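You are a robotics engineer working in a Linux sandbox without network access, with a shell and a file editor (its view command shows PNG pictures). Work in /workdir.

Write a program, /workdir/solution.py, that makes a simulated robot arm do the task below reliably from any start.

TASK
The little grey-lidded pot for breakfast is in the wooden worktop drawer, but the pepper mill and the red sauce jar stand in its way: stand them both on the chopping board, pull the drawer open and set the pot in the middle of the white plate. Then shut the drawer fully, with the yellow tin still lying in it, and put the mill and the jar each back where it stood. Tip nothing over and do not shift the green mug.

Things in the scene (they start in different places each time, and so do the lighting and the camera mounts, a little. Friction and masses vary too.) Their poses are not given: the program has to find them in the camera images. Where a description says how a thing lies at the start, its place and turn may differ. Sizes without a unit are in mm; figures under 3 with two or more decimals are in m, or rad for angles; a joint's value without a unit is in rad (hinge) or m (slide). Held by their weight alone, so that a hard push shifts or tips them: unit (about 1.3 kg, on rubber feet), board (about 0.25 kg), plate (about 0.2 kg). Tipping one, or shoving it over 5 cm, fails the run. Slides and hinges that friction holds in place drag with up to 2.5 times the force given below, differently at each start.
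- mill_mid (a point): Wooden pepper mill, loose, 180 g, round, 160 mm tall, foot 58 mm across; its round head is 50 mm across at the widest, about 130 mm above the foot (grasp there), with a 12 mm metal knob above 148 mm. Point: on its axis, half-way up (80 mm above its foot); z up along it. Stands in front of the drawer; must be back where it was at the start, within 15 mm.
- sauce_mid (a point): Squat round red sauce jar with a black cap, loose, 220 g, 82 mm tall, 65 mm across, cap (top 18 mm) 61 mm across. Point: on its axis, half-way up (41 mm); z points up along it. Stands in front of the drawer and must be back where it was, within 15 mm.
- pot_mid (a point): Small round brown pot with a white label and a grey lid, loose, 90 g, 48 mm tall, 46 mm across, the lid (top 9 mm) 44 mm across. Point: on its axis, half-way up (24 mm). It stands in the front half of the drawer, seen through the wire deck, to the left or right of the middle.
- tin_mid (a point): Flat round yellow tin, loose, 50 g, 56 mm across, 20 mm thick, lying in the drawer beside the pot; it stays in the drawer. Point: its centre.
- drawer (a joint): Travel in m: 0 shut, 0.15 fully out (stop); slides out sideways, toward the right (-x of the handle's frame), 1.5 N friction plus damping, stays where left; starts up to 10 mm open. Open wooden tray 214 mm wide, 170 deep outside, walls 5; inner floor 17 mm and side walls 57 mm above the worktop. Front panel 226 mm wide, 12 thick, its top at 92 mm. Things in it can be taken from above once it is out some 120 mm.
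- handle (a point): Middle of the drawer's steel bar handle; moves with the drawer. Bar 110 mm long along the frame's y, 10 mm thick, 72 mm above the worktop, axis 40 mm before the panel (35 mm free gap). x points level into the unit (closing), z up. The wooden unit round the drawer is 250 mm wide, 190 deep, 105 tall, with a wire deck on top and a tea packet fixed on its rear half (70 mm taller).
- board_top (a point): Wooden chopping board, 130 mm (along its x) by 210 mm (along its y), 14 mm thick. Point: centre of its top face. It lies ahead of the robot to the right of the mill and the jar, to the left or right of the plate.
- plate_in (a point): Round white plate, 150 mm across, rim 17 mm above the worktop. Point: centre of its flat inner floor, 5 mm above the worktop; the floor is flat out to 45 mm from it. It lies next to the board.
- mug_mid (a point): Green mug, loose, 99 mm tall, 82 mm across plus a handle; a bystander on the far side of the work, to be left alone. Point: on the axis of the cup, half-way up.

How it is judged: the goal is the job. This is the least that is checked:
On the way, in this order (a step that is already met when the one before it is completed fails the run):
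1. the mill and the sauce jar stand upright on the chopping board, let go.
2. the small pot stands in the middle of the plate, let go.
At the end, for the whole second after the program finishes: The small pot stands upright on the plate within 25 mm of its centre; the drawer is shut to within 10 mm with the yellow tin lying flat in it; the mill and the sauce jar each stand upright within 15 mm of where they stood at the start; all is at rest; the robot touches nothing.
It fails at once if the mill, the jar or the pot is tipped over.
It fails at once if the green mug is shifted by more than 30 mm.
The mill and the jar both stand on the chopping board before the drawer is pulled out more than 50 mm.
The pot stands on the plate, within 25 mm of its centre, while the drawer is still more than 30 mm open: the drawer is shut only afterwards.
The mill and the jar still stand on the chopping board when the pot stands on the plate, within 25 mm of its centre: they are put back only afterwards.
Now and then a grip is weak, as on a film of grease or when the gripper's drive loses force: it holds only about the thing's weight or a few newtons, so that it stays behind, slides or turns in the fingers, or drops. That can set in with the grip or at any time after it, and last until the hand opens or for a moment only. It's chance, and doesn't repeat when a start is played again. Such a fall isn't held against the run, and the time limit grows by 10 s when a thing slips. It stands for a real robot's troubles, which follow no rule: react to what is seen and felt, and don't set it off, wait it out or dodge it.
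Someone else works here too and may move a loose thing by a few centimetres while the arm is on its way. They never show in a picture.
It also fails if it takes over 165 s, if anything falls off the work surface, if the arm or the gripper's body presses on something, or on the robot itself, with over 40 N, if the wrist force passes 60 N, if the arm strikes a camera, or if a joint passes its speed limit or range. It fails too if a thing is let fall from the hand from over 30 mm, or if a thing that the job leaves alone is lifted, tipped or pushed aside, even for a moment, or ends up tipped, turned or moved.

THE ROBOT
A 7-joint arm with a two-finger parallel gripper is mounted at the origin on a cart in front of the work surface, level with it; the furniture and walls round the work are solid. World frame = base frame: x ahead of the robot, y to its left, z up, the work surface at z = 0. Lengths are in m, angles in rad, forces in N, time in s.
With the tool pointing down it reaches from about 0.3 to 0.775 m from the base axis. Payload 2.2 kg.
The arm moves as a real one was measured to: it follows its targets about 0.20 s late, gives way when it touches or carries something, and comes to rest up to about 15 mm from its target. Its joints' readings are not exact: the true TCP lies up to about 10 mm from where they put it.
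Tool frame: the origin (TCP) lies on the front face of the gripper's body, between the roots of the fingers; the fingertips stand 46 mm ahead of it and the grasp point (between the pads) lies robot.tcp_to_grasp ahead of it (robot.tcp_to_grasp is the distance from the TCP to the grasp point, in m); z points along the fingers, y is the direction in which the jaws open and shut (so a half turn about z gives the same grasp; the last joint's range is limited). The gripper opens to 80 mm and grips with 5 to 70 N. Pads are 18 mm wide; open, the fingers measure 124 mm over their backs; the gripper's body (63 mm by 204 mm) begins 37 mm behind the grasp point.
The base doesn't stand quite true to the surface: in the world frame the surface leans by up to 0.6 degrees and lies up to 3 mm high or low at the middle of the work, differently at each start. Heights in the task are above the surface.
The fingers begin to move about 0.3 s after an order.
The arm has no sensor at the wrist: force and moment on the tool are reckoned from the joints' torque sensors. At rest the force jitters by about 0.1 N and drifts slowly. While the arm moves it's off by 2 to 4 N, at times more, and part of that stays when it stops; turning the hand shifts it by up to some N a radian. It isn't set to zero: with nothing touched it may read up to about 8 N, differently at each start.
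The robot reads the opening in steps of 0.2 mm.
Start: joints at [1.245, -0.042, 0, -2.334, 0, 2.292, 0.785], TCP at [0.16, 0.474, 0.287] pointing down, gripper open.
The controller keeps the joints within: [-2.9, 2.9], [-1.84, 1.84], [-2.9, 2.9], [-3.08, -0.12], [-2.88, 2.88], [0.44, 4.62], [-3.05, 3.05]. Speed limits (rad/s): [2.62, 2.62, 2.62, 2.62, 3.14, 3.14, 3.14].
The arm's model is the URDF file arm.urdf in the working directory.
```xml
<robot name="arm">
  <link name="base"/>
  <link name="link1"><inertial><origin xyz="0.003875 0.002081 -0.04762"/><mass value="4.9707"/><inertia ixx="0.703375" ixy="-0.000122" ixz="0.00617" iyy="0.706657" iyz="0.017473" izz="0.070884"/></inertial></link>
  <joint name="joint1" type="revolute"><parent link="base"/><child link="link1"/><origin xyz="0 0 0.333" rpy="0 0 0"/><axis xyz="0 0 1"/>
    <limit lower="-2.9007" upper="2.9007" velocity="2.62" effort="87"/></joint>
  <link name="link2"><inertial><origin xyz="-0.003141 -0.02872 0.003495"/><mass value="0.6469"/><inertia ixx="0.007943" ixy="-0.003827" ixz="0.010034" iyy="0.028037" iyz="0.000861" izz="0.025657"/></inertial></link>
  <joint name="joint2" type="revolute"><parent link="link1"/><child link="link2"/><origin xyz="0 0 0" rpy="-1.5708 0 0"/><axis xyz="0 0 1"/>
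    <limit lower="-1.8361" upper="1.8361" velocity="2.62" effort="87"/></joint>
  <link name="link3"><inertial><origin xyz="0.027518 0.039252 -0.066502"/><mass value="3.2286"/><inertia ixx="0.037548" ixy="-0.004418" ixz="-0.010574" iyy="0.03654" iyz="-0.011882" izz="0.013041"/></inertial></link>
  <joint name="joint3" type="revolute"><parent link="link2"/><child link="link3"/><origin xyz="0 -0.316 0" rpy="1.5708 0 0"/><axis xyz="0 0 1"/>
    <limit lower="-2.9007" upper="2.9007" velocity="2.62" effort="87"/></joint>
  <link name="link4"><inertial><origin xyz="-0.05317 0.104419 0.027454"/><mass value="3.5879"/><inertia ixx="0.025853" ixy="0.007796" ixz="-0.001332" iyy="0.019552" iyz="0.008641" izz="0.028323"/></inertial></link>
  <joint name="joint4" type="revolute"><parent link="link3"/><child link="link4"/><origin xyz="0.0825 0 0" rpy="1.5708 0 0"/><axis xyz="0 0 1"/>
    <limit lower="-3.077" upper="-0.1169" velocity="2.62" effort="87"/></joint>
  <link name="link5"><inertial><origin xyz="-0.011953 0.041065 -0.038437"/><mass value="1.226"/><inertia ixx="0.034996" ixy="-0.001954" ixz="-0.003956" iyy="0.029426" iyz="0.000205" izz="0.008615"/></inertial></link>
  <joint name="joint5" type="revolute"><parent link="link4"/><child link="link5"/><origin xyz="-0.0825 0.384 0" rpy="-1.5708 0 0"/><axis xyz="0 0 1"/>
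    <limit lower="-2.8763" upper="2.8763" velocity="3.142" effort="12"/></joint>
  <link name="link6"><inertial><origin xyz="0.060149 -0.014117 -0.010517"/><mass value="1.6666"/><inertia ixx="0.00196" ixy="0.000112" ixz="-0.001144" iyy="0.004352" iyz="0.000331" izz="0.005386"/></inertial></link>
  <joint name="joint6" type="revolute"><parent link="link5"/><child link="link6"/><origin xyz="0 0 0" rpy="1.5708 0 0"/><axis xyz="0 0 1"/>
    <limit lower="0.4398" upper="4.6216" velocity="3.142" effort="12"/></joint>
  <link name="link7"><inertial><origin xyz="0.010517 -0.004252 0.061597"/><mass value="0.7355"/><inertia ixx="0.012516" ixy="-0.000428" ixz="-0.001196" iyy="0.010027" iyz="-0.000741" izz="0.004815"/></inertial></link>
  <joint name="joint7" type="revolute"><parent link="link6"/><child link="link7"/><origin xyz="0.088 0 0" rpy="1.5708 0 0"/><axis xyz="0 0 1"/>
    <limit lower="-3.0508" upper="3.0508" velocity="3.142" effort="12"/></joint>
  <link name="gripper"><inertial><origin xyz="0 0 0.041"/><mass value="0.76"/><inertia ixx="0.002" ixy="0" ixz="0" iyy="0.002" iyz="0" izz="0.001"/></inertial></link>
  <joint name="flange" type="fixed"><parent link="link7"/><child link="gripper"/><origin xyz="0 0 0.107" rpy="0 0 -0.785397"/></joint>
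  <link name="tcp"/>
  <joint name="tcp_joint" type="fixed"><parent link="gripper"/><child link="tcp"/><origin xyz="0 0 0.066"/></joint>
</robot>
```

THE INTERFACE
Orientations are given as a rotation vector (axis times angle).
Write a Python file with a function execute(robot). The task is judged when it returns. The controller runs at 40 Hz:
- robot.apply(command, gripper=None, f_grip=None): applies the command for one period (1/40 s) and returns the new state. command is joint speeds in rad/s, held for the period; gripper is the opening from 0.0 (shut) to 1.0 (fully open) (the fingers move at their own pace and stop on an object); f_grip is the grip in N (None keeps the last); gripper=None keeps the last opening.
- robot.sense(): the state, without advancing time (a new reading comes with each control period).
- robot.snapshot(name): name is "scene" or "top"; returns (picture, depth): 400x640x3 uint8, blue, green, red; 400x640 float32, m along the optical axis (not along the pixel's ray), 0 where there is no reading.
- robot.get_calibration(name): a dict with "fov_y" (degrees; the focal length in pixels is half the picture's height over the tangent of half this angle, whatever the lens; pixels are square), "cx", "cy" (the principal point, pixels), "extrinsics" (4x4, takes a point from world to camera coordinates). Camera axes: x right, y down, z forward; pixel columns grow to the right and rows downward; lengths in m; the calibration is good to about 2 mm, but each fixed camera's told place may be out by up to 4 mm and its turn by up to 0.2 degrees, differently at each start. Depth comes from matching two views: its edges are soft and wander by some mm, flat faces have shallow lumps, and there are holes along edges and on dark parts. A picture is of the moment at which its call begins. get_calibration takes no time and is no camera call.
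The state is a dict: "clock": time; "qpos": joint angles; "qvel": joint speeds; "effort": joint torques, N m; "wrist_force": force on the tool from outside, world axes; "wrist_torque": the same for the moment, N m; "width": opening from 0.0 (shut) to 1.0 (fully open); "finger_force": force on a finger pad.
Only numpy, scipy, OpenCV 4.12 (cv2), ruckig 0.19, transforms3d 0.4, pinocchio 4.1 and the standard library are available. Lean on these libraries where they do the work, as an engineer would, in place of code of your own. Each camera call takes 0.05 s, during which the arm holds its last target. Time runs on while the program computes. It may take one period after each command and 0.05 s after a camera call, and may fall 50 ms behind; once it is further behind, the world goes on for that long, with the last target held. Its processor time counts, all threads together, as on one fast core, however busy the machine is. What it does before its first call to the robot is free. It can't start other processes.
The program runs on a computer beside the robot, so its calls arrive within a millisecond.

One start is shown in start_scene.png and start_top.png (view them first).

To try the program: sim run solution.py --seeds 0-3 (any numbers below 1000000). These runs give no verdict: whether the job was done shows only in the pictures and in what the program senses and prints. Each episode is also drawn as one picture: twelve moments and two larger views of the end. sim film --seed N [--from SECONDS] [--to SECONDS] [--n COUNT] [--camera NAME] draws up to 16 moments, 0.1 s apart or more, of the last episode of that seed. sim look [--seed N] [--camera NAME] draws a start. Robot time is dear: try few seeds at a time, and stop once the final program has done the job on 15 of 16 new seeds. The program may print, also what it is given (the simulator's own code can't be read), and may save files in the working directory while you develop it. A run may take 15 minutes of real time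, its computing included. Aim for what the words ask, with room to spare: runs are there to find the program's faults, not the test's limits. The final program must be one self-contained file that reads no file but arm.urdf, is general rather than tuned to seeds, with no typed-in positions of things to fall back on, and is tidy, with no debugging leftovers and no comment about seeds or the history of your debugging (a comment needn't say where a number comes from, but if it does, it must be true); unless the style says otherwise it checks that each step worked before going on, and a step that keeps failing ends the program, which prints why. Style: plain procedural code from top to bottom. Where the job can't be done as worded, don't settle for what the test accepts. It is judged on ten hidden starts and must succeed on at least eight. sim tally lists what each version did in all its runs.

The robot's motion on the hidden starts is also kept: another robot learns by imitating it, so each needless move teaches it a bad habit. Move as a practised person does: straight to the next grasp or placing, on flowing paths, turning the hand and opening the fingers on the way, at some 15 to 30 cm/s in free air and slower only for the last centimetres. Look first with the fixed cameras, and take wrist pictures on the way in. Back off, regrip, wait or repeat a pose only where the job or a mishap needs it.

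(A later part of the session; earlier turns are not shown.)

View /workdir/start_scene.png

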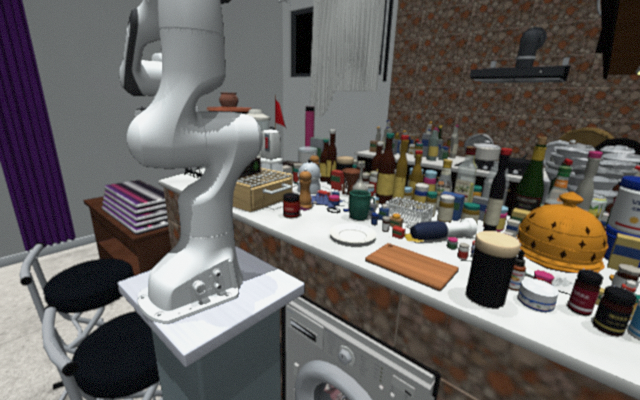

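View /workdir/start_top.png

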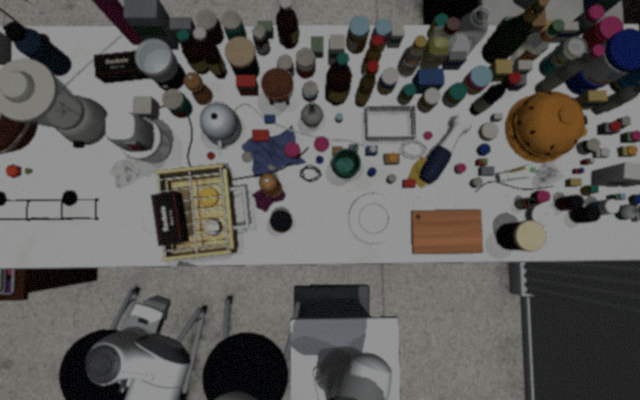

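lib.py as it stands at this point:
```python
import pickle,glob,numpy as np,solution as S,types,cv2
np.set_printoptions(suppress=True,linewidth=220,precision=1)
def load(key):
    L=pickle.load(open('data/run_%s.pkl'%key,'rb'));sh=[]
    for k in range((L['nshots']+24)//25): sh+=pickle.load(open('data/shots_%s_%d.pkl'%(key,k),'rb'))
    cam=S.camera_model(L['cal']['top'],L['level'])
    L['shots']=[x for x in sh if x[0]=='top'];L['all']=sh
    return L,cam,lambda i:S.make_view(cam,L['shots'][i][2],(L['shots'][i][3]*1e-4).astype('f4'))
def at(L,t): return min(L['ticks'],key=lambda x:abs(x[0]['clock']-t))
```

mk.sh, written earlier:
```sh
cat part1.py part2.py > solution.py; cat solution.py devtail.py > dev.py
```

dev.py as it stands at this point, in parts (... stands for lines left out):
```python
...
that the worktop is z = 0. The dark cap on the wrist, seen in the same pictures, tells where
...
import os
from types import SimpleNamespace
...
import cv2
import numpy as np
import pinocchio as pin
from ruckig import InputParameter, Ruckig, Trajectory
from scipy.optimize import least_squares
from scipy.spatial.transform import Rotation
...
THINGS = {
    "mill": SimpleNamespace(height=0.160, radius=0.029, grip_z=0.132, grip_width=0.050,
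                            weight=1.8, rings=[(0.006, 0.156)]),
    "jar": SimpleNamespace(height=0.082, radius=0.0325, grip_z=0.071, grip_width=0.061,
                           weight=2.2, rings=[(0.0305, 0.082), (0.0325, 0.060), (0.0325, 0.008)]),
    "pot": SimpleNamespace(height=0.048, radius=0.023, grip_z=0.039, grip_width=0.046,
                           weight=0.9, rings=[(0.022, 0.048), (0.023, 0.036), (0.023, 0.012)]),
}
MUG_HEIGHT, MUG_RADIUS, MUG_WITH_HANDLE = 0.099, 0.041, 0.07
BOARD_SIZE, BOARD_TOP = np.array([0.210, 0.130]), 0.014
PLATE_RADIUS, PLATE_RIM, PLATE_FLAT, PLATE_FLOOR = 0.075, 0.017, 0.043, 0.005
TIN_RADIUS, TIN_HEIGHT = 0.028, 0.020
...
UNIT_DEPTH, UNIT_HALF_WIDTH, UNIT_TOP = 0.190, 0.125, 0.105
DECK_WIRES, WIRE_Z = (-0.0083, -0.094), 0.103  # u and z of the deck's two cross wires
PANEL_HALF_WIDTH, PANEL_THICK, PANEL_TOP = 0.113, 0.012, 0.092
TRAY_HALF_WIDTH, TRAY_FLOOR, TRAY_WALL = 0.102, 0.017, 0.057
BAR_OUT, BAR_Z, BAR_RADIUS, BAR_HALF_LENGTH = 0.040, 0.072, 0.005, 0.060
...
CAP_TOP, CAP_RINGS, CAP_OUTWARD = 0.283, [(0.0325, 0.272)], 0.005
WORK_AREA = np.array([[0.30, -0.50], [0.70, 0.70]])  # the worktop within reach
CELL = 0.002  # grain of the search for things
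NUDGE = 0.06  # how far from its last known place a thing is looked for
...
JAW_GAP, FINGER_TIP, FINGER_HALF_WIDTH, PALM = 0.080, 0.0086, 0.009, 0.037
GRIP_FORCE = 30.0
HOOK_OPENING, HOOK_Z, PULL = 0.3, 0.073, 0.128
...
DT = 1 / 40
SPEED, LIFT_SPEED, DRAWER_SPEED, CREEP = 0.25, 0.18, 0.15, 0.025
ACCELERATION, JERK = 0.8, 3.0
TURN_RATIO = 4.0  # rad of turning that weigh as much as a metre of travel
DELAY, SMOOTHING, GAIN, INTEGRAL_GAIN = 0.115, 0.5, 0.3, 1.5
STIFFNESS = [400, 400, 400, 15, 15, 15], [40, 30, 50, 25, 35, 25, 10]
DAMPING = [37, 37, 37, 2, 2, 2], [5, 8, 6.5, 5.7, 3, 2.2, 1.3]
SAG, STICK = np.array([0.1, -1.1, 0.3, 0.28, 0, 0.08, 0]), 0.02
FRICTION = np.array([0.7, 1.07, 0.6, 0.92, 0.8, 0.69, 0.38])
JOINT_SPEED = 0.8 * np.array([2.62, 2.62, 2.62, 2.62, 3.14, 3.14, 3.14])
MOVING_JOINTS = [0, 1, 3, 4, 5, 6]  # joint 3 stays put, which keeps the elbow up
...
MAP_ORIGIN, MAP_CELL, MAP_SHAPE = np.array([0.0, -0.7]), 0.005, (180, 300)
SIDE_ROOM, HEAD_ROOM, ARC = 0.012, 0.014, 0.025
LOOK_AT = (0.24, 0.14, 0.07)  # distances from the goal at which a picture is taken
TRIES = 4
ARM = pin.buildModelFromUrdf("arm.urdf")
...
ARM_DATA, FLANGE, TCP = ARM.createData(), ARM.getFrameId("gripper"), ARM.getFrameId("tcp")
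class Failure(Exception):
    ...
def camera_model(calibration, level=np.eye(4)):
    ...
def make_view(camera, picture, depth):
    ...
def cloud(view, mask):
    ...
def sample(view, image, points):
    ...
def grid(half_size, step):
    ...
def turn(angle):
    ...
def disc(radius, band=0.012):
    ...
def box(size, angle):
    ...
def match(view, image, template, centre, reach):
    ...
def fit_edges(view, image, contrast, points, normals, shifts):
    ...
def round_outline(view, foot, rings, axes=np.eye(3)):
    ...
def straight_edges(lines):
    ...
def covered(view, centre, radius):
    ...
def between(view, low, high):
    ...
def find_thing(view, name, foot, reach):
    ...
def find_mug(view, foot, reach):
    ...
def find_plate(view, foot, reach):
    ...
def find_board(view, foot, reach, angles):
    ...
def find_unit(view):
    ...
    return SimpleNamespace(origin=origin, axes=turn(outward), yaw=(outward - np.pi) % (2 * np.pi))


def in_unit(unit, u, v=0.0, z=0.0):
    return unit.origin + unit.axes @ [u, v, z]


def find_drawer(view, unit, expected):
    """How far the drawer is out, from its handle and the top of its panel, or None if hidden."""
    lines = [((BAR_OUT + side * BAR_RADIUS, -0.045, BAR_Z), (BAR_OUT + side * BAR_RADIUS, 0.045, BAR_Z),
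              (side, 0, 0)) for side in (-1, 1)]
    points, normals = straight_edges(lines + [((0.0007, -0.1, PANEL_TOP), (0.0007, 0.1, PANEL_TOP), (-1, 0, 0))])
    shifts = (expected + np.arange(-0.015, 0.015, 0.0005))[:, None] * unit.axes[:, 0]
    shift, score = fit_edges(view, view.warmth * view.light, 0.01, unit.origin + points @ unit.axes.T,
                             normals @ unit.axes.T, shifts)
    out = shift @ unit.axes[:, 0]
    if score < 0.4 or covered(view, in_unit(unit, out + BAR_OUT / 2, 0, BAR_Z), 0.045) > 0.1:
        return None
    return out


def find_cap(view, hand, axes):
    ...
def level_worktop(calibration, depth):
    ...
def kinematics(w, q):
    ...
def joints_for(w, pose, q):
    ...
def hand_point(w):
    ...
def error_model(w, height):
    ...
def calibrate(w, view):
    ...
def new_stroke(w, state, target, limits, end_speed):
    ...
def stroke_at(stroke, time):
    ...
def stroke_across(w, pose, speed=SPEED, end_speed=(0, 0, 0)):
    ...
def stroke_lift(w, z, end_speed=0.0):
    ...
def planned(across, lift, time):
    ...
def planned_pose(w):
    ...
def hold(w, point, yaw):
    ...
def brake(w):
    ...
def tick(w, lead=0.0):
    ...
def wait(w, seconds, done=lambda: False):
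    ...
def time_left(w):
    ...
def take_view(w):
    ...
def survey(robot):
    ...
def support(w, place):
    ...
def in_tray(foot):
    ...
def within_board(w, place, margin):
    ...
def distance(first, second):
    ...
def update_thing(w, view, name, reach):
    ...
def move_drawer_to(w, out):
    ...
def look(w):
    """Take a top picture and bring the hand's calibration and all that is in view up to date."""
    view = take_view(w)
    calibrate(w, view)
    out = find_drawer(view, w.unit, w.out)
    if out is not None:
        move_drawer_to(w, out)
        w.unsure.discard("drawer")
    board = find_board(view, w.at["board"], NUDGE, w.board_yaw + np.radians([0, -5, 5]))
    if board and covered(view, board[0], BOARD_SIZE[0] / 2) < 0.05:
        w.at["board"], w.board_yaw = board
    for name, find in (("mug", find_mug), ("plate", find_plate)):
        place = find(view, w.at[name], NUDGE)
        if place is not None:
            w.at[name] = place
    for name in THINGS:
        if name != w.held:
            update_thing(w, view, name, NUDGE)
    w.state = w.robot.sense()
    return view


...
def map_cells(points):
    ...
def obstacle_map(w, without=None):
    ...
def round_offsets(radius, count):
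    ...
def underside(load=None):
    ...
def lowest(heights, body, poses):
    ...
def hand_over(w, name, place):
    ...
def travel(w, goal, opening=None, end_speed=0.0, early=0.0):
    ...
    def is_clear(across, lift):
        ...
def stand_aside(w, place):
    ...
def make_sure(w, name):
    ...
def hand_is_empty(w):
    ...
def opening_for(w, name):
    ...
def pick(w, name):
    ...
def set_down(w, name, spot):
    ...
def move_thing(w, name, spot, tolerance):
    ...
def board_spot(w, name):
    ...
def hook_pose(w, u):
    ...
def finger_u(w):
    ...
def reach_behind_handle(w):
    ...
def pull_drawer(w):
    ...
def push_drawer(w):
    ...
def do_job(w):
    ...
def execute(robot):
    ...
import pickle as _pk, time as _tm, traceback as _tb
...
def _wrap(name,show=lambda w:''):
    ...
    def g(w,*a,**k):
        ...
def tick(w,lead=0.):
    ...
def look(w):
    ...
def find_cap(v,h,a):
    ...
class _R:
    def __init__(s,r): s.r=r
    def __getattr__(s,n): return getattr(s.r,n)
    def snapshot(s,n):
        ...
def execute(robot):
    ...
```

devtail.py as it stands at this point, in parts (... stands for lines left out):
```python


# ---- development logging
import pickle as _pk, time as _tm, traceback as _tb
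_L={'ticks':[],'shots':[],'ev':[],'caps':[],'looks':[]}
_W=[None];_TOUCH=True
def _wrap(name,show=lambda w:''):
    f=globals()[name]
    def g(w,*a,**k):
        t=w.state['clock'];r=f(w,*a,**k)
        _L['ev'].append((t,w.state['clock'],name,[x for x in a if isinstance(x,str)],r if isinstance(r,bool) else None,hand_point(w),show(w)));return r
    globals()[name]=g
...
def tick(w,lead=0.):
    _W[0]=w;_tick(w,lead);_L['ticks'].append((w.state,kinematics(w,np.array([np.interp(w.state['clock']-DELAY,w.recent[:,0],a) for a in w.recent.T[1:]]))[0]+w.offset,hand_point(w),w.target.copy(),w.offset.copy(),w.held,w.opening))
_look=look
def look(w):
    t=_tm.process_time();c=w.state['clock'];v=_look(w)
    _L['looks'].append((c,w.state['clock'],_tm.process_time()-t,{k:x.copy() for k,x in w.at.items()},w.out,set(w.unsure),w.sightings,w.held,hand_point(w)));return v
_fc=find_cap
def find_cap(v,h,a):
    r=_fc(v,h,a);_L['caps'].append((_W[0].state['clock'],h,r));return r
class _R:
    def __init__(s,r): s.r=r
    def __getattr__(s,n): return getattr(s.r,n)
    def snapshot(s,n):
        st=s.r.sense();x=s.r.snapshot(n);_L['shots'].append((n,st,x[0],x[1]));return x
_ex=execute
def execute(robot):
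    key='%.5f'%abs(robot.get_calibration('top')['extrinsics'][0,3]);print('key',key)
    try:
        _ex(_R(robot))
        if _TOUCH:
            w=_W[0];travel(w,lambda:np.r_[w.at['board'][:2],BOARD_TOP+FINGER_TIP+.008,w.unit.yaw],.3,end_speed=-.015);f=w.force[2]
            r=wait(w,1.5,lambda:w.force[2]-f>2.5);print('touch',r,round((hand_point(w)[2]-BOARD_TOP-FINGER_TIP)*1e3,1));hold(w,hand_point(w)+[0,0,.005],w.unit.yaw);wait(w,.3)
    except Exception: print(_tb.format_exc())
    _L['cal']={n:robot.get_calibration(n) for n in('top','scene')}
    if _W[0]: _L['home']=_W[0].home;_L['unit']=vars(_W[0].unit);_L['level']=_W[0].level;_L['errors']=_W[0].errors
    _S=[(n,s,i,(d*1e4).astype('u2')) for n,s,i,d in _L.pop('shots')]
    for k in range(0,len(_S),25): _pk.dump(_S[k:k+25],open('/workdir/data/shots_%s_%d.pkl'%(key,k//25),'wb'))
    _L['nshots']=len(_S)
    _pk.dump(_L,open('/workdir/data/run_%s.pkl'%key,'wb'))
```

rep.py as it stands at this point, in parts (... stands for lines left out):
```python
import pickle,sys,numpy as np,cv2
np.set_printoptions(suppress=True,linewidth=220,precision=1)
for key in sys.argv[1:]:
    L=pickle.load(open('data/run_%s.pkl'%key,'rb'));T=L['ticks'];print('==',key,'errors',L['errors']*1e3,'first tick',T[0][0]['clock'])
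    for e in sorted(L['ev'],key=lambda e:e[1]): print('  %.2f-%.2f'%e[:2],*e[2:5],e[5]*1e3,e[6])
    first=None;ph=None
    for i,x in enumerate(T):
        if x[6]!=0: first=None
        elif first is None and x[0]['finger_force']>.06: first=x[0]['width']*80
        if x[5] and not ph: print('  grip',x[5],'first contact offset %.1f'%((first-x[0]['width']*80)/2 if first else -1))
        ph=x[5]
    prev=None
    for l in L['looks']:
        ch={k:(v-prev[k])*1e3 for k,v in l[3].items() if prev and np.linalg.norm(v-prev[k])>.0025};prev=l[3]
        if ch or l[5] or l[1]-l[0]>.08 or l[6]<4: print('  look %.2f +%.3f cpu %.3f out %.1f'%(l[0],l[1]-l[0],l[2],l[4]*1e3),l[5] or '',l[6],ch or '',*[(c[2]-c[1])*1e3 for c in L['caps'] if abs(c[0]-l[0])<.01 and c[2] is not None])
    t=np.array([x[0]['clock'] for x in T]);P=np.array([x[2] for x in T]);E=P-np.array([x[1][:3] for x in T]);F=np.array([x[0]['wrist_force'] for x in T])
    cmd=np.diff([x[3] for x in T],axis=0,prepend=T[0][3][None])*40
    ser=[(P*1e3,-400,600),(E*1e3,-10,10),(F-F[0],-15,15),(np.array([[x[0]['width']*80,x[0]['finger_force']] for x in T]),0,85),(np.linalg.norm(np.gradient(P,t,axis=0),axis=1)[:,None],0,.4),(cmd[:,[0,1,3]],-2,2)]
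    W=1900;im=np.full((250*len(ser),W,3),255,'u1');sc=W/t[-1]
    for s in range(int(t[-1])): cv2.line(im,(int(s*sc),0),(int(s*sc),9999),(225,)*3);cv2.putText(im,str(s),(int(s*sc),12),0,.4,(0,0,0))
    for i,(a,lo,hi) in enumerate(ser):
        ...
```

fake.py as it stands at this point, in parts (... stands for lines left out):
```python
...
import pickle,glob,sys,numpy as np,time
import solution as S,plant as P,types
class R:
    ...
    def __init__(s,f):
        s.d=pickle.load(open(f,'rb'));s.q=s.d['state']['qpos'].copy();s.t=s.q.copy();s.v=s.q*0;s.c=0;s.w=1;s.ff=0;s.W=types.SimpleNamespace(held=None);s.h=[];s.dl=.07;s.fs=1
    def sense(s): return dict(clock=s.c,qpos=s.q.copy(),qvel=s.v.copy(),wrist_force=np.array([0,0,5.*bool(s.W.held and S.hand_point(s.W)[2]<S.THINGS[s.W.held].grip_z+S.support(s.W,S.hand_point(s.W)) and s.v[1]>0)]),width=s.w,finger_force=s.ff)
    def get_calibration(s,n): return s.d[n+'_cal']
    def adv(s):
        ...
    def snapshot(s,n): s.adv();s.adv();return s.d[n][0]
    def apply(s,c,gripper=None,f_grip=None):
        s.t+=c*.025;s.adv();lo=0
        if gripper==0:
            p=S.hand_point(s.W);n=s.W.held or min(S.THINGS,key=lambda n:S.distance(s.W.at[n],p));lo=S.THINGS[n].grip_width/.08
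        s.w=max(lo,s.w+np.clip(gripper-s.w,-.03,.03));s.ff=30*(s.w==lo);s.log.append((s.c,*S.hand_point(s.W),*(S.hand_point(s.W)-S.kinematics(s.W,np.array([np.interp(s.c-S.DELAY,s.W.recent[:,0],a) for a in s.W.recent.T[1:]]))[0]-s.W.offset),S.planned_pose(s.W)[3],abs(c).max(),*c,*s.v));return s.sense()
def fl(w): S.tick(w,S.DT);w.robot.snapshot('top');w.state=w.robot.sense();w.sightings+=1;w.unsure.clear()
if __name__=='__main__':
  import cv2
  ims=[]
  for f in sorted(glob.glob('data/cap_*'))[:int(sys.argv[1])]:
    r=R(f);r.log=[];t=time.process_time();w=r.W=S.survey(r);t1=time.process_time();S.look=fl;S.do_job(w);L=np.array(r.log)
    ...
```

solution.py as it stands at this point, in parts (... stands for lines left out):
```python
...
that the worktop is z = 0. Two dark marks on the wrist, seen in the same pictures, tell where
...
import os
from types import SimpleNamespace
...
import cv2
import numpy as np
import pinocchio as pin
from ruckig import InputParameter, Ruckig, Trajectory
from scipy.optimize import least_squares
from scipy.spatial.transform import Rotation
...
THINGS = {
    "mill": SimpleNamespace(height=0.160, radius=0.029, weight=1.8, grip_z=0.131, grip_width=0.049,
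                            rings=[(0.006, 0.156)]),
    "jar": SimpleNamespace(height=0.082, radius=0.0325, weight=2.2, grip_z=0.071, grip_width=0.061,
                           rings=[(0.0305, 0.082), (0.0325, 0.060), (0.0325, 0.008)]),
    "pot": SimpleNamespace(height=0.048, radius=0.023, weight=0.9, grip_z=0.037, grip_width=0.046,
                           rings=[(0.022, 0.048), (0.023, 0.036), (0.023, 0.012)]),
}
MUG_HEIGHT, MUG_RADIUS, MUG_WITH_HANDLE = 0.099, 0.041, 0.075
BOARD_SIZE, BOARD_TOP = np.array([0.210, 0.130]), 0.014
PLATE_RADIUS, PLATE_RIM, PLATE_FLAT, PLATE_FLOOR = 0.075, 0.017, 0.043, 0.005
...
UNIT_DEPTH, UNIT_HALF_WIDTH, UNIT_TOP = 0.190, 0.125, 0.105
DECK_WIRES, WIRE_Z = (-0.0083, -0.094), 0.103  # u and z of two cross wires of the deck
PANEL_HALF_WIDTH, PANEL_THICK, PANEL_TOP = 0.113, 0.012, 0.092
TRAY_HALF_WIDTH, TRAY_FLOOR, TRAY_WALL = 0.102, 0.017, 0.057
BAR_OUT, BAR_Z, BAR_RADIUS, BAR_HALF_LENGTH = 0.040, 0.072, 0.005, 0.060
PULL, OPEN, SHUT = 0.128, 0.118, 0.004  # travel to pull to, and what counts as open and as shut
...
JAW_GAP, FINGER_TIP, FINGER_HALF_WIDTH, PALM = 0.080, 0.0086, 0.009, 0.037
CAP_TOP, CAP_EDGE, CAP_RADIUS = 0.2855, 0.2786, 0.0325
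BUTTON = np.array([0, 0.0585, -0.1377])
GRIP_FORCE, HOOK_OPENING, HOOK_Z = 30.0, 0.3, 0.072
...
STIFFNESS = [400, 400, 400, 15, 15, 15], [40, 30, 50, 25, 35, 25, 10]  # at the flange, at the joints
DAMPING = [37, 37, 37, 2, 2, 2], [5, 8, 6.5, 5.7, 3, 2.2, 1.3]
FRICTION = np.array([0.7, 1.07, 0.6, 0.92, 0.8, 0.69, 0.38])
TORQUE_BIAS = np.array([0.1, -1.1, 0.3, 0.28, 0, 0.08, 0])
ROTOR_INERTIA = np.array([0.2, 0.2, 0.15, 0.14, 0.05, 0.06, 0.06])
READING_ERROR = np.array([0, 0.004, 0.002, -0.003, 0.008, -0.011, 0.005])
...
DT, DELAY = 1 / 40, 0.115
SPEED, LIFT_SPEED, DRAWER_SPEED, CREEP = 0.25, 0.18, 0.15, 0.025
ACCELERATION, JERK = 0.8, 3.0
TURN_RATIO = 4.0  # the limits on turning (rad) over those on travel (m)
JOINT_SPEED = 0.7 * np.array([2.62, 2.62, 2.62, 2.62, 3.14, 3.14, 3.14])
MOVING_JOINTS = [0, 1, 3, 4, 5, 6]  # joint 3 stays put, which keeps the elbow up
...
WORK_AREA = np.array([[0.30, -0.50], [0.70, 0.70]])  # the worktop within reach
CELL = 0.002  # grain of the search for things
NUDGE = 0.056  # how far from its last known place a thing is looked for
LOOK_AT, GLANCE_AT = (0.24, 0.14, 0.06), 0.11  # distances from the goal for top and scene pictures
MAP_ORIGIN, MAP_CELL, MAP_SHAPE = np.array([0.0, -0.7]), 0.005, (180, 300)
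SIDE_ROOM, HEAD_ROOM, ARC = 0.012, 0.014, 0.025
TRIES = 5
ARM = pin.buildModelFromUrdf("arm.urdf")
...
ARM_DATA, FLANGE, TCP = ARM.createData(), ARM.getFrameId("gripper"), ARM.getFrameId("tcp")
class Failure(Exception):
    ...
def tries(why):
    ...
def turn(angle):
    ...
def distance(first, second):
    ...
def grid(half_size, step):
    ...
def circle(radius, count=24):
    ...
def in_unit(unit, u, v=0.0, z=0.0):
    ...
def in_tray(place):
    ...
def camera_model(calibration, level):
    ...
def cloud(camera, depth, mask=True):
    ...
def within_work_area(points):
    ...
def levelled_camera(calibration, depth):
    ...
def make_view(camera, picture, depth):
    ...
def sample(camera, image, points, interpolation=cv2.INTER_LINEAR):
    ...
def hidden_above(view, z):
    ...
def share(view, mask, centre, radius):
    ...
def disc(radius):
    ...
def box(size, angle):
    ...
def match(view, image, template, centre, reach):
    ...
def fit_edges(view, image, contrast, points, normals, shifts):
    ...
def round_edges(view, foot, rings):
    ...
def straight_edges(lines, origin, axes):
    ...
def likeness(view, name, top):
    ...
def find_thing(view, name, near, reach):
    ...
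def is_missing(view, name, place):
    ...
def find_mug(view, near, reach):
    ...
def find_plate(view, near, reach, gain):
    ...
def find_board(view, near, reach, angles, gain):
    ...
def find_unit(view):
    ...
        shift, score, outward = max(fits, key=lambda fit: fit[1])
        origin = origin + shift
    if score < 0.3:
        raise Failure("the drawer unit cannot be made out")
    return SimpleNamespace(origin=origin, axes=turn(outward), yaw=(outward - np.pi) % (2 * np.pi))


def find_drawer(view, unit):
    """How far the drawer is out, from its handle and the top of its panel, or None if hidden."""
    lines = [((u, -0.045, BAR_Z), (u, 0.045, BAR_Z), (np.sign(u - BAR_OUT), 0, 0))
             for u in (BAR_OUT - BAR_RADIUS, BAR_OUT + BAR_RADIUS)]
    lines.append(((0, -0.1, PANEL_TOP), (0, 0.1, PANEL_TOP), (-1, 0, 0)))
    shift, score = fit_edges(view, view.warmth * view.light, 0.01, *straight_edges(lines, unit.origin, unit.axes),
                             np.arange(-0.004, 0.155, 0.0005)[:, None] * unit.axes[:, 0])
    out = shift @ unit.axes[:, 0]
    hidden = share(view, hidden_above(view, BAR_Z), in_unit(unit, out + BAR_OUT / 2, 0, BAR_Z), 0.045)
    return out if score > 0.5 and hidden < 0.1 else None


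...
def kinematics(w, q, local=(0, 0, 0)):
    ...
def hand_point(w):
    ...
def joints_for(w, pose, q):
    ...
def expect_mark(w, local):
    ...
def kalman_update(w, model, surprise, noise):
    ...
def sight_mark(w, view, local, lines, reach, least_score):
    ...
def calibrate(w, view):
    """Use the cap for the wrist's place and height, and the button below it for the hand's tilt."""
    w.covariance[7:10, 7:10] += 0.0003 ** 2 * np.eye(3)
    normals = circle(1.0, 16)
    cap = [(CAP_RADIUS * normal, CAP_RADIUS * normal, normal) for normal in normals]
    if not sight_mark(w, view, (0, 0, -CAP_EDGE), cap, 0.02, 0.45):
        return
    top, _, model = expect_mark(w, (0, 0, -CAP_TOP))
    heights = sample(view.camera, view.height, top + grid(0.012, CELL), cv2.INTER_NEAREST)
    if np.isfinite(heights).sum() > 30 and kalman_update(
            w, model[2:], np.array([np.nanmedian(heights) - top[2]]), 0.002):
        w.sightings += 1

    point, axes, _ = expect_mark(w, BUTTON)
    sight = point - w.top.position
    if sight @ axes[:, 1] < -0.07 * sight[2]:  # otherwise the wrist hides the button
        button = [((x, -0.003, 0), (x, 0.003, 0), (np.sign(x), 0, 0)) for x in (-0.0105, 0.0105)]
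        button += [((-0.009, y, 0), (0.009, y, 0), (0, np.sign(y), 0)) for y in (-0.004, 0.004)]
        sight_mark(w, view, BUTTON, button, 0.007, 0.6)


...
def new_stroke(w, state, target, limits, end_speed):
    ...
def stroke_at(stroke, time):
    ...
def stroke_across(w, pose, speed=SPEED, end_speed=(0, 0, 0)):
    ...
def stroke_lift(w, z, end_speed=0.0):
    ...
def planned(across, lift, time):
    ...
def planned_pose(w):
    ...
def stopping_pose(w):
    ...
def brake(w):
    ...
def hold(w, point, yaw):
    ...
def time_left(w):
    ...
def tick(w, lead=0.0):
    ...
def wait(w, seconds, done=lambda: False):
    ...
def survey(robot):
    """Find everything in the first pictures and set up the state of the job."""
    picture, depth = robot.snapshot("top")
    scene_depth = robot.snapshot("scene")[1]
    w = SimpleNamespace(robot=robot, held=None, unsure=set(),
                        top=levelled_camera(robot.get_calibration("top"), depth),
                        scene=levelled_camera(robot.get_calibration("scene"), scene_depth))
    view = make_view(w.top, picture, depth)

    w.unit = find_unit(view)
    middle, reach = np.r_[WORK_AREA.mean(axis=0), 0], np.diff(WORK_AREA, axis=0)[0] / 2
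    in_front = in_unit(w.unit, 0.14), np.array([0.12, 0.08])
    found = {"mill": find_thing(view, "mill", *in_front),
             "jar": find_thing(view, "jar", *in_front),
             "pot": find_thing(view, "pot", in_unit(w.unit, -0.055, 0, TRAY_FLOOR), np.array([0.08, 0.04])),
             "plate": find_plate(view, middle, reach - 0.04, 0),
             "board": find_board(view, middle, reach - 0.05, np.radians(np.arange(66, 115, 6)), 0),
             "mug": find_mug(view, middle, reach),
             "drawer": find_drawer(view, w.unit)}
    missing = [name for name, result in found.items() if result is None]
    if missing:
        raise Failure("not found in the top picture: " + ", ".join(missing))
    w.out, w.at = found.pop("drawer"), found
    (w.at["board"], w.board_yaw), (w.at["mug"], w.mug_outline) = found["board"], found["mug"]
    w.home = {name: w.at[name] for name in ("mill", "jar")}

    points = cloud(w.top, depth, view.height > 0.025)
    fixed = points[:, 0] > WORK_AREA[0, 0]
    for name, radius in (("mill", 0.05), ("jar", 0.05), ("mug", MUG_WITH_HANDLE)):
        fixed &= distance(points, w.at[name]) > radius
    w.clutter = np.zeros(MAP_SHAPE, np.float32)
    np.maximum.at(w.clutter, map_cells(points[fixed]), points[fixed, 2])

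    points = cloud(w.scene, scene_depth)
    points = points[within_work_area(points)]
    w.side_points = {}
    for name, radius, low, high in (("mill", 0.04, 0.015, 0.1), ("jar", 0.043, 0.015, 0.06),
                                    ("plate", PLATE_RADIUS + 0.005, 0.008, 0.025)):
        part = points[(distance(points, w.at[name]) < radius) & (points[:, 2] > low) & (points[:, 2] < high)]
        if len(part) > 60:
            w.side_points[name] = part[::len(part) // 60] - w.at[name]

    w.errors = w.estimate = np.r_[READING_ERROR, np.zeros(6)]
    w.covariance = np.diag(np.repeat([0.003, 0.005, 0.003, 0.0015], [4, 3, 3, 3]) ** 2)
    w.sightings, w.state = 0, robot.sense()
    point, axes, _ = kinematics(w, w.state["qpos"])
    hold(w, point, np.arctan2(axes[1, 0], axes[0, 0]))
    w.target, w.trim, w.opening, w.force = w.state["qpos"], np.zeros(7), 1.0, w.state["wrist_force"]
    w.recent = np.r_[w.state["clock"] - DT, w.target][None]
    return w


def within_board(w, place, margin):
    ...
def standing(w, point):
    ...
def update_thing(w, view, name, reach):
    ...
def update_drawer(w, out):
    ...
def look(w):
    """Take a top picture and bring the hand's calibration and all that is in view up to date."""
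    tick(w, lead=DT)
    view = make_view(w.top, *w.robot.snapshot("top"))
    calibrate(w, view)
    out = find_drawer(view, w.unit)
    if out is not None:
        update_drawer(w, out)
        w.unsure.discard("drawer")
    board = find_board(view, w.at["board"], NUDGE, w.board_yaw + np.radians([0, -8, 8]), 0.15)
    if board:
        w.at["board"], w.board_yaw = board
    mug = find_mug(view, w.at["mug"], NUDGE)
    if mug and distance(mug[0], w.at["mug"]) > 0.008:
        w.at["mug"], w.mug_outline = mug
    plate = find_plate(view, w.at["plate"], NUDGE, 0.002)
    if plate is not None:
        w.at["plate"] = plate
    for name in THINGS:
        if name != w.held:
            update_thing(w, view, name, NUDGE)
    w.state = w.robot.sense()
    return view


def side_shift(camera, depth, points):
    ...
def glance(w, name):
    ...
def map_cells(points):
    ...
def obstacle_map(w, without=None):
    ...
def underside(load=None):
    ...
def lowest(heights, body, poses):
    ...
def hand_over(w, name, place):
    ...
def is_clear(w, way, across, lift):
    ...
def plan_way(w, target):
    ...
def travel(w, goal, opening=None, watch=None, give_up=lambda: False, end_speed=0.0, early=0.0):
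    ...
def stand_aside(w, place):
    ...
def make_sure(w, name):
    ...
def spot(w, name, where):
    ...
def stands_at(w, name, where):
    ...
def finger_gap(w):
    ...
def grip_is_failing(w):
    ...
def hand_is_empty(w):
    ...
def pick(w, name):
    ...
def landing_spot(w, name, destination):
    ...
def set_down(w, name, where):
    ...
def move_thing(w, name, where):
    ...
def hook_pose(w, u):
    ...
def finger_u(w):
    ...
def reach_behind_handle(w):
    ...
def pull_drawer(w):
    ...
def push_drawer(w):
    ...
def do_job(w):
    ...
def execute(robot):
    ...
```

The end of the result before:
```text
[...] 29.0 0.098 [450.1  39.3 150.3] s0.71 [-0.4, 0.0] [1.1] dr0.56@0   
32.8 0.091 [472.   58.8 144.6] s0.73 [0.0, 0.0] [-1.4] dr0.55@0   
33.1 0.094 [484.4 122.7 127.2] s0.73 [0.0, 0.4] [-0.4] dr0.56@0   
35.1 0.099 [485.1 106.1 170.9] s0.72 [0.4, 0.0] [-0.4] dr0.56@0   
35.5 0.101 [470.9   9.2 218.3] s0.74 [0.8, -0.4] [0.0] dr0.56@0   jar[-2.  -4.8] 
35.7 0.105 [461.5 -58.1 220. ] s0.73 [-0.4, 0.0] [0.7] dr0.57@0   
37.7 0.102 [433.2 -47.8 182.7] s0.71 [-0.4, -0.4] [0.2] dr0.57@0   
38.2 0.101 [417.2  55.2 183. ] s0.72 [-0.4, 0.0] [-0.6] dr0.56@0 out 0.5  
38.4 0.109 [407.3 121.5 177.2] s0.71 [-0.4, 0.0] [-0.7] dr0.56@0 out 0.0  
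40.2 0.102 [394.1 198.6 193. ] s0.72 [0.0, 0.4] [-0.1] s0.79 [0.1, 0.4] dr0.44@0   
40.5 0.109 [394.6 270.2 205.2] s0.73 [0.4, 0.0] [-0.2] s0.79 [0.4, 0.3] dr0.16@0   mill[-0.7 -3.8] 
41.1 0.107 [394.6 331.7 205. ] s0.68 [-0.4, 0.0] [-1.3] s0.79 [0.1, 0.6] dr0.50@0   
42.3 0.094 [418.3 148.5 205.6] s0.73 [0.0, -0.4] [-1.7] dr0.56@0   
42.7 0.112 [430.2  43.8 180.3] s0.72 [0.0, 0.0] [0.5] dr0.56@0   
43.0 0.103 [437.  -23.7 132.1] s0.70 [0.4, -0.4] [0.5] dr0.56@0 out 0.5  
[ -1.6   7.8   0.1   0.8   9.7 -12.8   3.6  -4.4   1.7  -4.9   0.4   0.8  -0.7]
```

```bash
cd /workdir; python3 - <<'E'
s=open('solution.py').read()
s=s.replace("def find_drawer(view, unit):","def find_drawer(view, unit, expected):")
s=s.replace("    return out if score > 0.5 and hidden < 0.1 else None","    return out if score > (0.3 if abs(out - expected) < 0.008 else 0.48) and hidden < 0.1 else None")
s=s.replace('"drawer": find_drawer(view, w.unit)}','"drawer": find_drawer(view, w.unit, 0.005)}').replace("out = find_drawer(view, w.unit)","out = find_drawer(view, w.unit, w.out)")
s=s.replace("< -0.07 * sight[2]","< -0.105 * sight[2]")
open('solution.py','w').write(s)
s=open('devtail.py').read()
s=s.replace("[0]+w.offset,","[0],").replace("w.offset.copy()","w.errors.copy()").replace("_W[0].level","_W[0].top.level")
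s=s.replace("""_fc=find_cap
def find_cap(v,h,a):
    r=_fc(v,h,a);_L['caps'].append((_W[0].state['clock'],h,r));return r
""","""_ss=side_shift
def side_shift(*a):
    r=_ss(*a);_L['caps'].append((_W[0].state['clock'],r));return r
""").replace("_TOUCH=True","_TOUCH=False")
open('devtail.py','w').write(s)
s=open('rep.py').read()
s=s.replace(",*[(c[2]-c[1])*1e3 for c in L['caps'] if abs(c[0]-l[0])<.01 and c[2] is not None])",")").replace("    prev=None\n","    prev=None;print('  glances',[('%.1f'%t,r[0][:2]*1e3,'%.2f'%r[1]) for t,r in L['caps']])\n")
s=s.replace("for e in sorted(L['ev'],key=lambda e:e[1]): print","for e in sorted([e for e in L['ev'] if e[2]!='travel' or not e[4]],key=lambda e:e[1]): print").replace(">.0025}",">.004}").replace(" or l[6]<4"," or l[6]<2")
open('rep.py','w').write(s)
s=open('fake.py').read()
s=s.replace("-s.W.offset","").replace("S.support(s.W,S.hand_point(s.W))","S.standing(s.W,S.hand_point(s.W))[2]").replace("S.look=fl;","S.look=fl;S.glance=lambda w,n:0;")
open('fake.py','w').write(s)
E
echo 'cat solution.py devtail.py > dev.py' > mk.sh; sh mk.sh; cat > t3.py <<'E'
from lib import *
import fake
rng=np.random.default_rng(0);sc=[]
om,of=S.match,S.fit_edges
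def m(*a): r=om(*a);sc.append('m%.3f'%r[1]);return r
def f_(*a): r=of(*a);sc.append('e%.2f'%r[1]);return r
S.match=m;S.fit_edges=f_
for f in sorted(glob.glob('data/cap_*')):
    sc.clear();r=fake.R(f);r.adv=lambda:0;w=S.survey(r);print(f,round(w.out*1e3,1),round(np.degrees(w.board_yaw)),*[x for x in sc[17:] if x[0]=='e' or 1][:8],max(sc[25:34]),*sc[-2:]);o=[]
    for n,p in w.side_points.items():
        z=S.side_shift(w.scene,r.d['scene'][2][1],w.at[n]+p);e=[]
        for a in rng.uniform(0,6.3,4):
            d=np.array([np.cos(a),np.sin(a),0])*rng.uniform(.015,.04);x=S.side_shift(w.scene,r.d['scene'][3][1],w.at[n]+p-d);e.append((np.linalg.norm(x[0]-d)*1e3,x[1]))
        o.append('%s still %.0f/%.2f moved err %.1f saved>=%.2f'%(n,np.linalg.norm(z[0])*1e3,z[1],max(e)[0],min(x[1] for x in e)))
    print('      ',*o,sep=' | ')
    v=S.make_view(w.top,*r.d['top'][3]);d=np.array([.02,-.02,0])
    print('      ',[round(1e3*S.distance(x,w.at[n]),1) if x is not None else None for n,x in [(n,S.find_thing(v,n,w.at[n]+d,S.NUDGE)) for n in S.THINGS]+[('plate',S.find_plate(v,w.at['plate']+d/2,S.NUDGE,.002))]],S.find_plate(v,w.at['plate'],S.NUDGE,.002),[S.is_missing(v,n,w.at[n]) for n in S.THINGS],[S.is_missing(v,n,w.at[n]+2*d) for n in S.THINGS])
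E
python3 t3.py | sed 's/np.float64//g;s/np.//g'; python3 fake.py 12
```

View /workdir/pics/paths.png

```text
data/cap_0.06982.pkl 10.5 90 e0.61 m0.652 e0.73 m0.840 e0.87 m0.911 e0.48 m0.008 m1.826 m0.701 e0.53
       | mill still 0/0.00 moved err 1.6 saved>=0.58 | jar still 2/0.02 moved err 1.8 saved>=0.41 | plate still 2/0.02 moved err 1.7 saved>=0.28
       [(0.4), (0.3), (0.7), (2.8)] None [False_, False_, False_] [True_, True_, True_]
data/cap_0.07355.pkl 2.5 90 e0.67 m0.782 e0.77 m0.772 e0.89 m0.928 e0.58 m0.008 m1.818 m0.858 e0.59
       | mill still 2/0.01 moved err 3.8 saved>=0.47 | jar still 2/0.02 moved err 2.4 saved>=0.64 | plate still 4/0.03 moved err 2.2 saved>=0.44
       [(0.8), (0.7), (0.9), (0.0)] None [False_, False_, False_] [True_, True_, True_]
data/cap_0.08220.pkl 4.5 90 e0.67 m0.745 e0.72 m0.883 e0.79 m0.902 e0.56 m0.009 m1.803 m0.851 e0.70
       | mill still 2/0.00 moved err 1.1 saved>=0.45 | jar still 2/0.00 moved err 1.5 saved>=0.41 | plate still 2/0.03 moved err 4.7 saved>=0.38
       [(0.0), (1.5), (0.2), (0.0)] None [False_, False_, False_] [True_, True_, True_]
data/cap_0.08736.pkl 1.5 90 e0.67 m0.839 e0.75 m0.721 e0.88 m0.879 e0.53 m0.009 m1.848 m0.870 e0.61
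       | mill still 2/0.00 moved err 1.8 saved>=0.59 | jar still 0/0.00 moved err 2.3 saved>=0.57 | plate still 0/0.00 moved err 2.4 saved>=0.28
       [(0.2), (0.5), (0.4), (0.0)] None [False_, False_, False_] [True_, True_, False_]
data/cap_0.09161.pkl 2.5 90 e0.67 m0.735 e0.75 m0.666 e0.88 m0.905 e0.56 m0.009 m1.777 m0.874 e0.64
       | mill still 4/0.05 moved err 2.7 saved>=0.40 | jar still 3/0.03 moved err 2.1 saved>=0.40 | plate still 3/0.05 moved err 1.7 saved>=0.25
       [(0.5), (0.5), (0.3), (0.0)] None [False_, False_, False_] [True_, True_, True_]
data/cap_0.09397.pkl 8.5 90 e0.61 m0.770 e0.78 m0.766 e0.79 m0.873 e0.50 m0.010 m1.630 m0.878 e0.64
       | mill still 0/0.00 moved err 1.5 saved>=0.47 | jar still 4/0.02 moved err 5.8 saved>=0.58 | plate still 13/0.04 moved err 5.6 saved>=0.53
       [(0.6), (0.4), (0.3), (0.0)] None [False_, False_, False_] [True_, True_, True_]
data/cap_0.09580.pkl 7.0 90 e0.64 m0.795 e0.77 m0.790 e0.80 m0.855 e0.51 m0.009 m1.873 m0.868 e0.59
       | mill still 2/0.00 moved err 1.8 saved>=0.41 | jar still 3/0.03 moved err 1.9 saved>=0.58 | plate still 2/0.01 moved err 2.7 saved>=0.41
       [(0.6), (1.6), (0.2), (2.0)] None [False_, False_, False_] [True_, True_, True_]
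data/cap_0.09623.pkl 0.5 96 e0.61 m0.705 e0.77 m0.707 e0.82 m0.879 e0.45 m0.009 m1.767 m0.870 e0.42
       | mill still 2/0.00 moved err 1.7 saved>=0.51 | jar still 2/0.01 moved err 2.2 saved>=0.45 | plate still 2/0.02 moved err 2.1 saved>=0.42
       [(0.5), (1.5), (0.3), (1.0)] None [False_, False_, False_] [True_, True_, False_]
data/cap_0.09749.pkl 1.0 90 e0.61 m0.751 e0.76 m0.809 e0.82 m0.912 e0.54 m0.009 m1.828 m0.869 e0.55
       | mill still 0/0.00 moved err 1.3 saved>=0.52 | jar still 2/0.01 moved err 1.9 saved>=0.53 | plate still 3/0.02 moved err 1.4 saved>=0.24
       [(0.4), (0.8), (0.6), (1.0)] None [False_, False_, False_] [True_, True_, True_]
data/cap_0.10058.pkl 7.5 96 e0.66 m0.842 e0.76 m0.779 e0.88 m0.916 e0.54 m0.008 m1.721 m0.873 e0.68
       | mill still 2/0.00 moved err 4.5 saved>=0.46 | jar still 2/0.01 moved err 1.3 saved>=0.57
       [(0.8), (0.6), (0.7), (0.0)] None [False_, False_, False_] [True_, True_, True_]
data/cap_0.10065.pkl 7.0 90 e0.65 m0.791 e0.76 m0.783 e0.77 m0.863 e0.46 m0.010 m1.696 m0.919 e0.64
       | mill still 2/0.01 moved err 3.6 saved>=0.56 | jar still 0/0.00 moved err 4.4 saved>=0.55 | plate still 6/0.13 moved err 7.4 saved>=0.45
       [(0.6), (1.8), (0.4), (0.0)] None [False_, False_, False_] [True_, True_, True_]
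data/cap_0.10440.pkl 5.0 96 e0.60 m0.773 e0.76 m0.734 e0.85 m0.890 e0.45 m0.009 m1.774 m0.895 e0.57
       | mill still 0/0.00 moved err 2.1 saved>=0.55 | jar still 0/0.00 moved err 1.9 saved>=0.30 | plate still 0/0.00 moved err 2.8 saved>=0.39
       [(0.3), (0.2), (1.6), (1.0)] None [False_, False_, False_] [True_, True_, True_]
data/cap_0.06982.pkl 1.61 33.224999999998545 0.006643755899601595 [0.00608749 0.0082633  0.00539635] [91.71639009 91.71639009] 1.2829207913125629
data/cap_0.07355.pkl 1.66 34.67499999999929 0.006642836471439451 [0.00606208 0.00778505 0.00492555] [90.4016757 90.4016757] 1.3315613167793439
data/cap_0.08220.pkl 1.49 31.999999999997918 0.006211078093388428 [0.00490672 0.00811053 0.00568807] [89.74765642 89.74765642] 1.3392572944963792
data/cap_0.08736.pkl 1.86 30.899999999998137 0.006552250908319181 [0.00467083 0.0075852  0.00493237] [88.45410951 88.45410951] 1.3351940676349285
data/cap_0.09161.pkl 1.88 40.55000000000229 0.0065934755958549215 [0.00635753 0.00874645 0.00478717] [96.9775939 96.9775939] 1.198424191911412
data/cap_0.09397.pkl 1.44 40.65000000000234 0.007182655525193799 [0.0057424  0.00871205 0.00475074] [95.3735524 95.3735524] 1.3836990346548446
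data/cap_0.09580.pkl 1.77 34.32499999999911 0.006938940903002303 [0.00534062 0.00800892 0.00507966] [88.76049805 88.76049805] 1.3092934633249387
data/cap_0.09623.pkl 2.11 40.850000000002446 0.007282952895244218 [0.0062368  0.00831112 0.00525014] [90.90164143 90.90164143] 1.3335114306413836
data/cap_0.09749.pkl 1.85 32.29999999999807 0.0062524619378068694 [0.00605587 0.00815695 0.00577888] [93.79136817 93.79136817] 1.3953903453471517
data/cap_0.10058.pkl 2.36 38.075000000001026 0.007396419781529988 [0.00560463 0.00752399 0.00485273] [95.06374773 95.06374773] 1.2263846405546441
data/cap_0.10065.pkl 1.59 38.525000000001256 0.007334899143344716 [0.00614965 0.00776803 0.00498253] [ 88.18520729 118.18520729] 2.1214197632782983
data/cap_0.10440.pkl 1.67 31.974999999997923 0.006987621079573416 [0.00665021 0.0077709  0.00504887] [88.84219513 88.84219513] 1.2347555386784608
```

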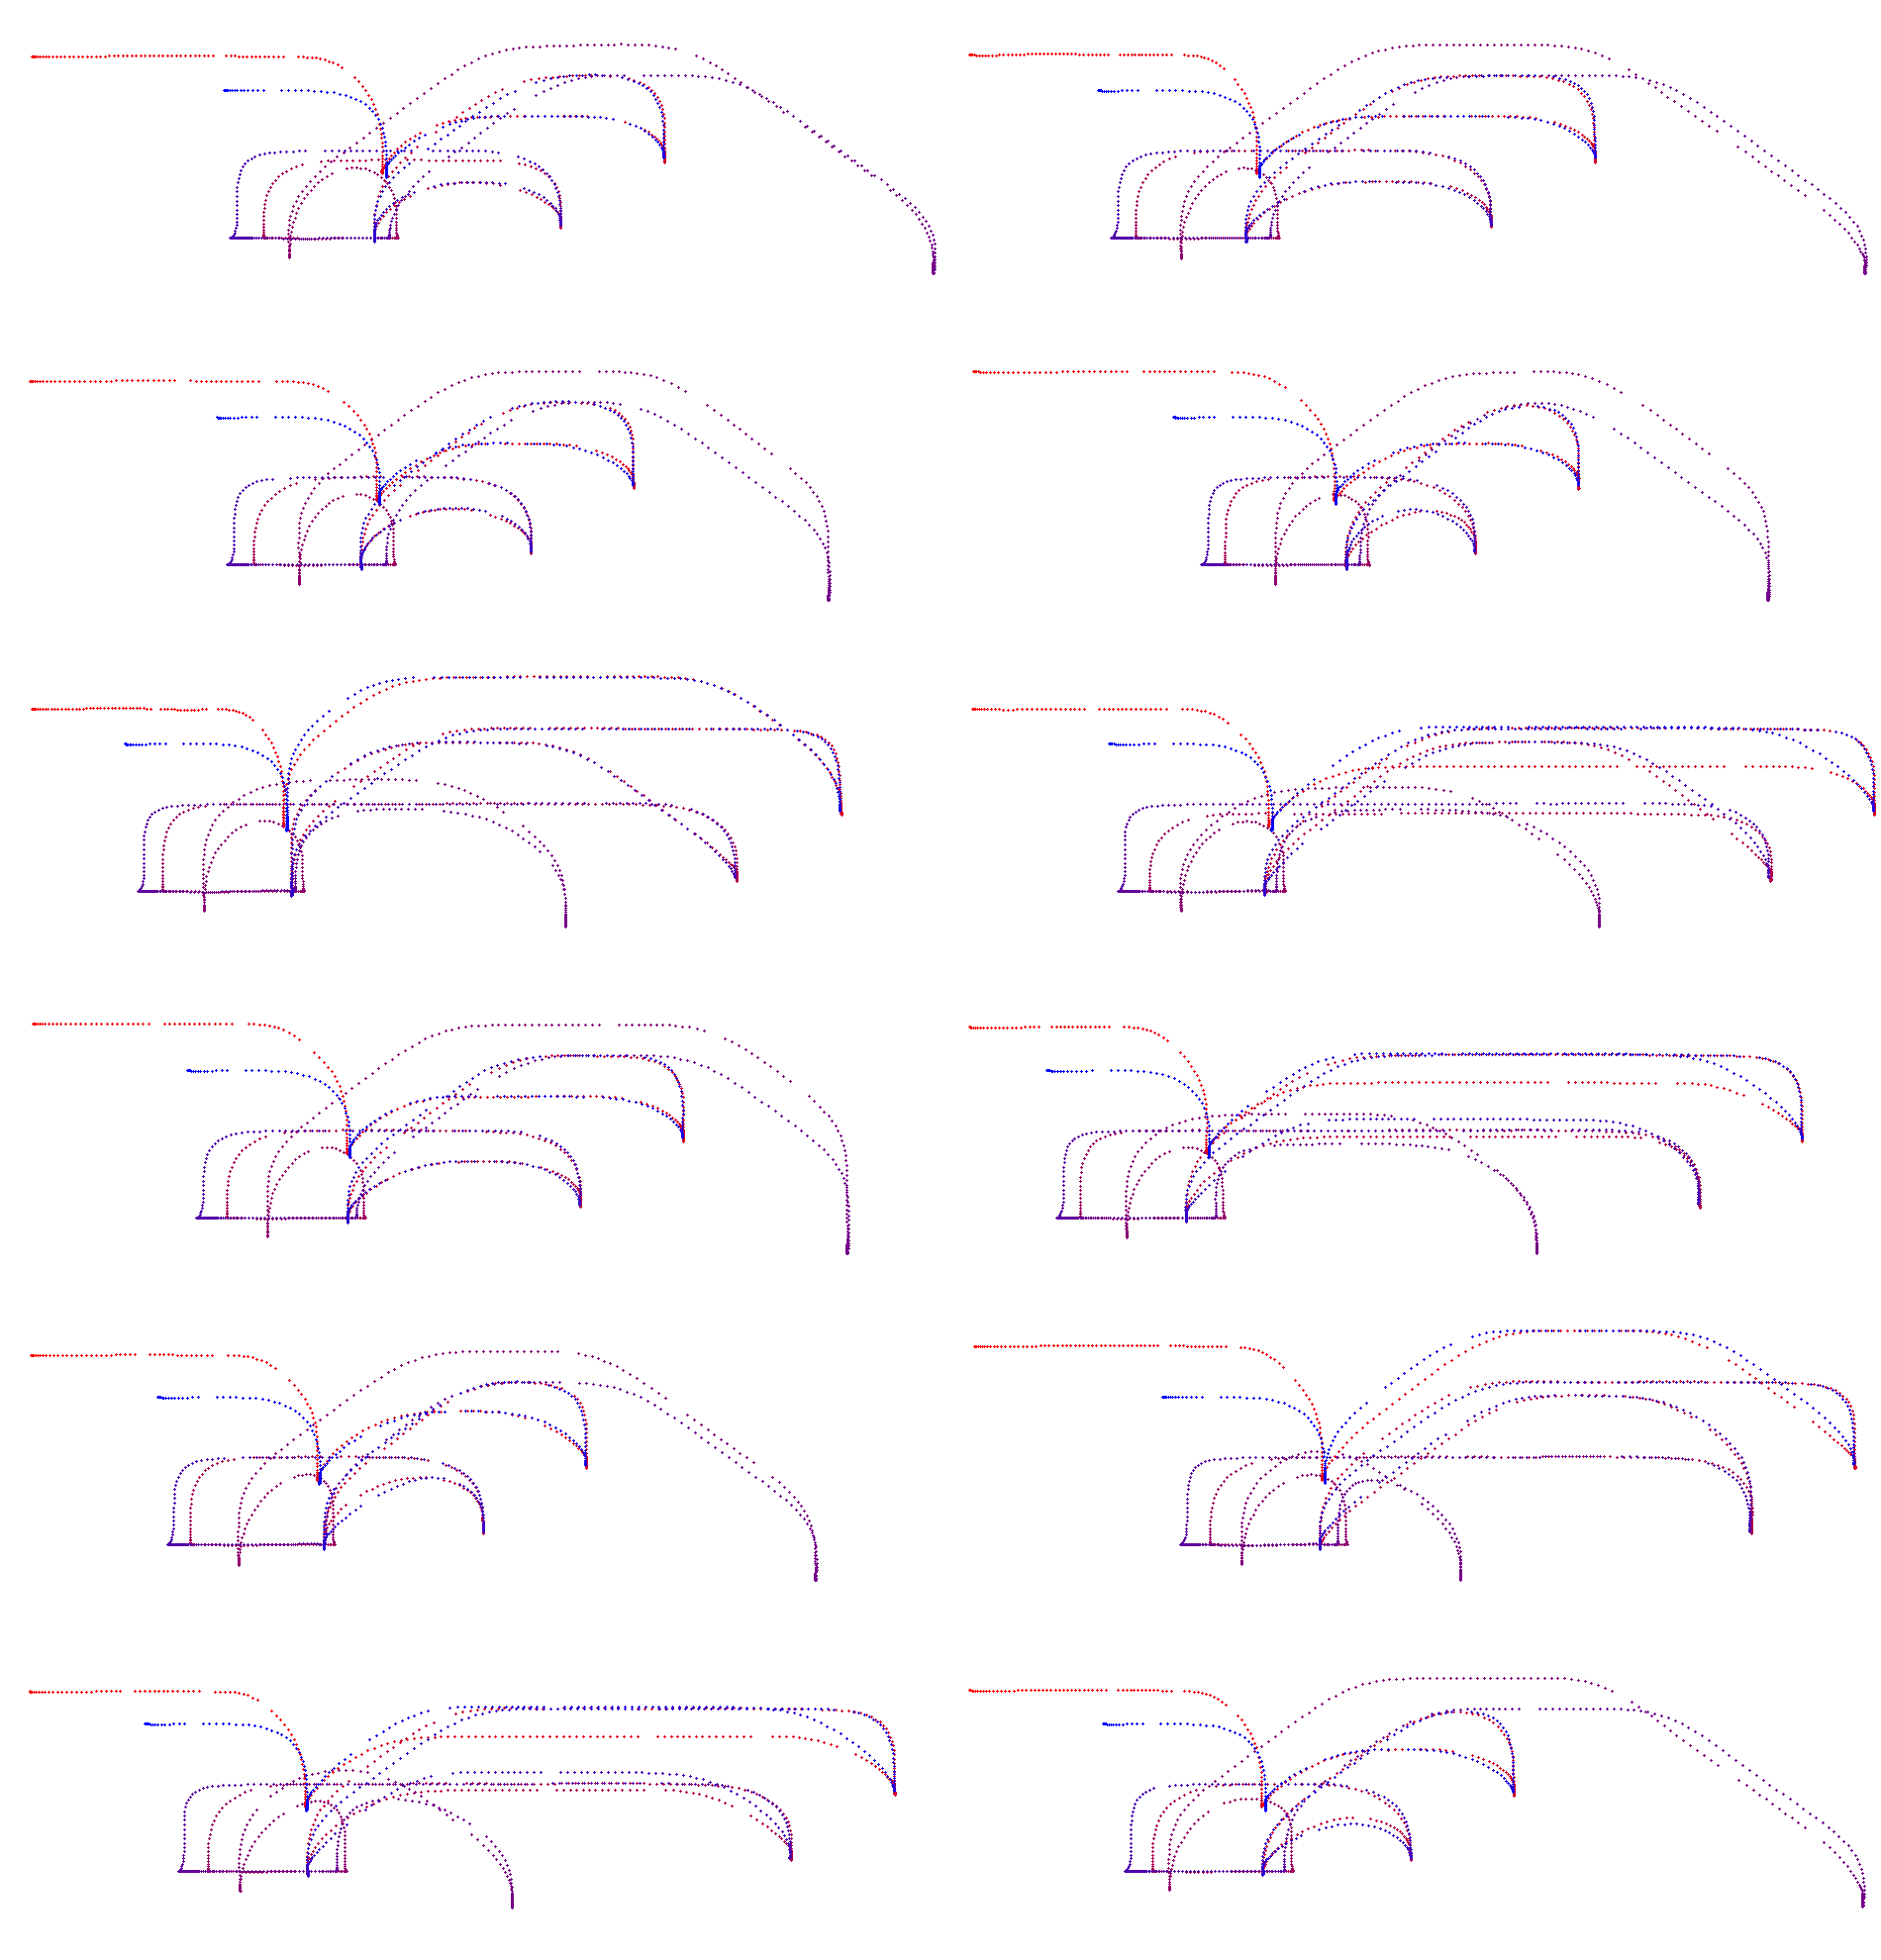

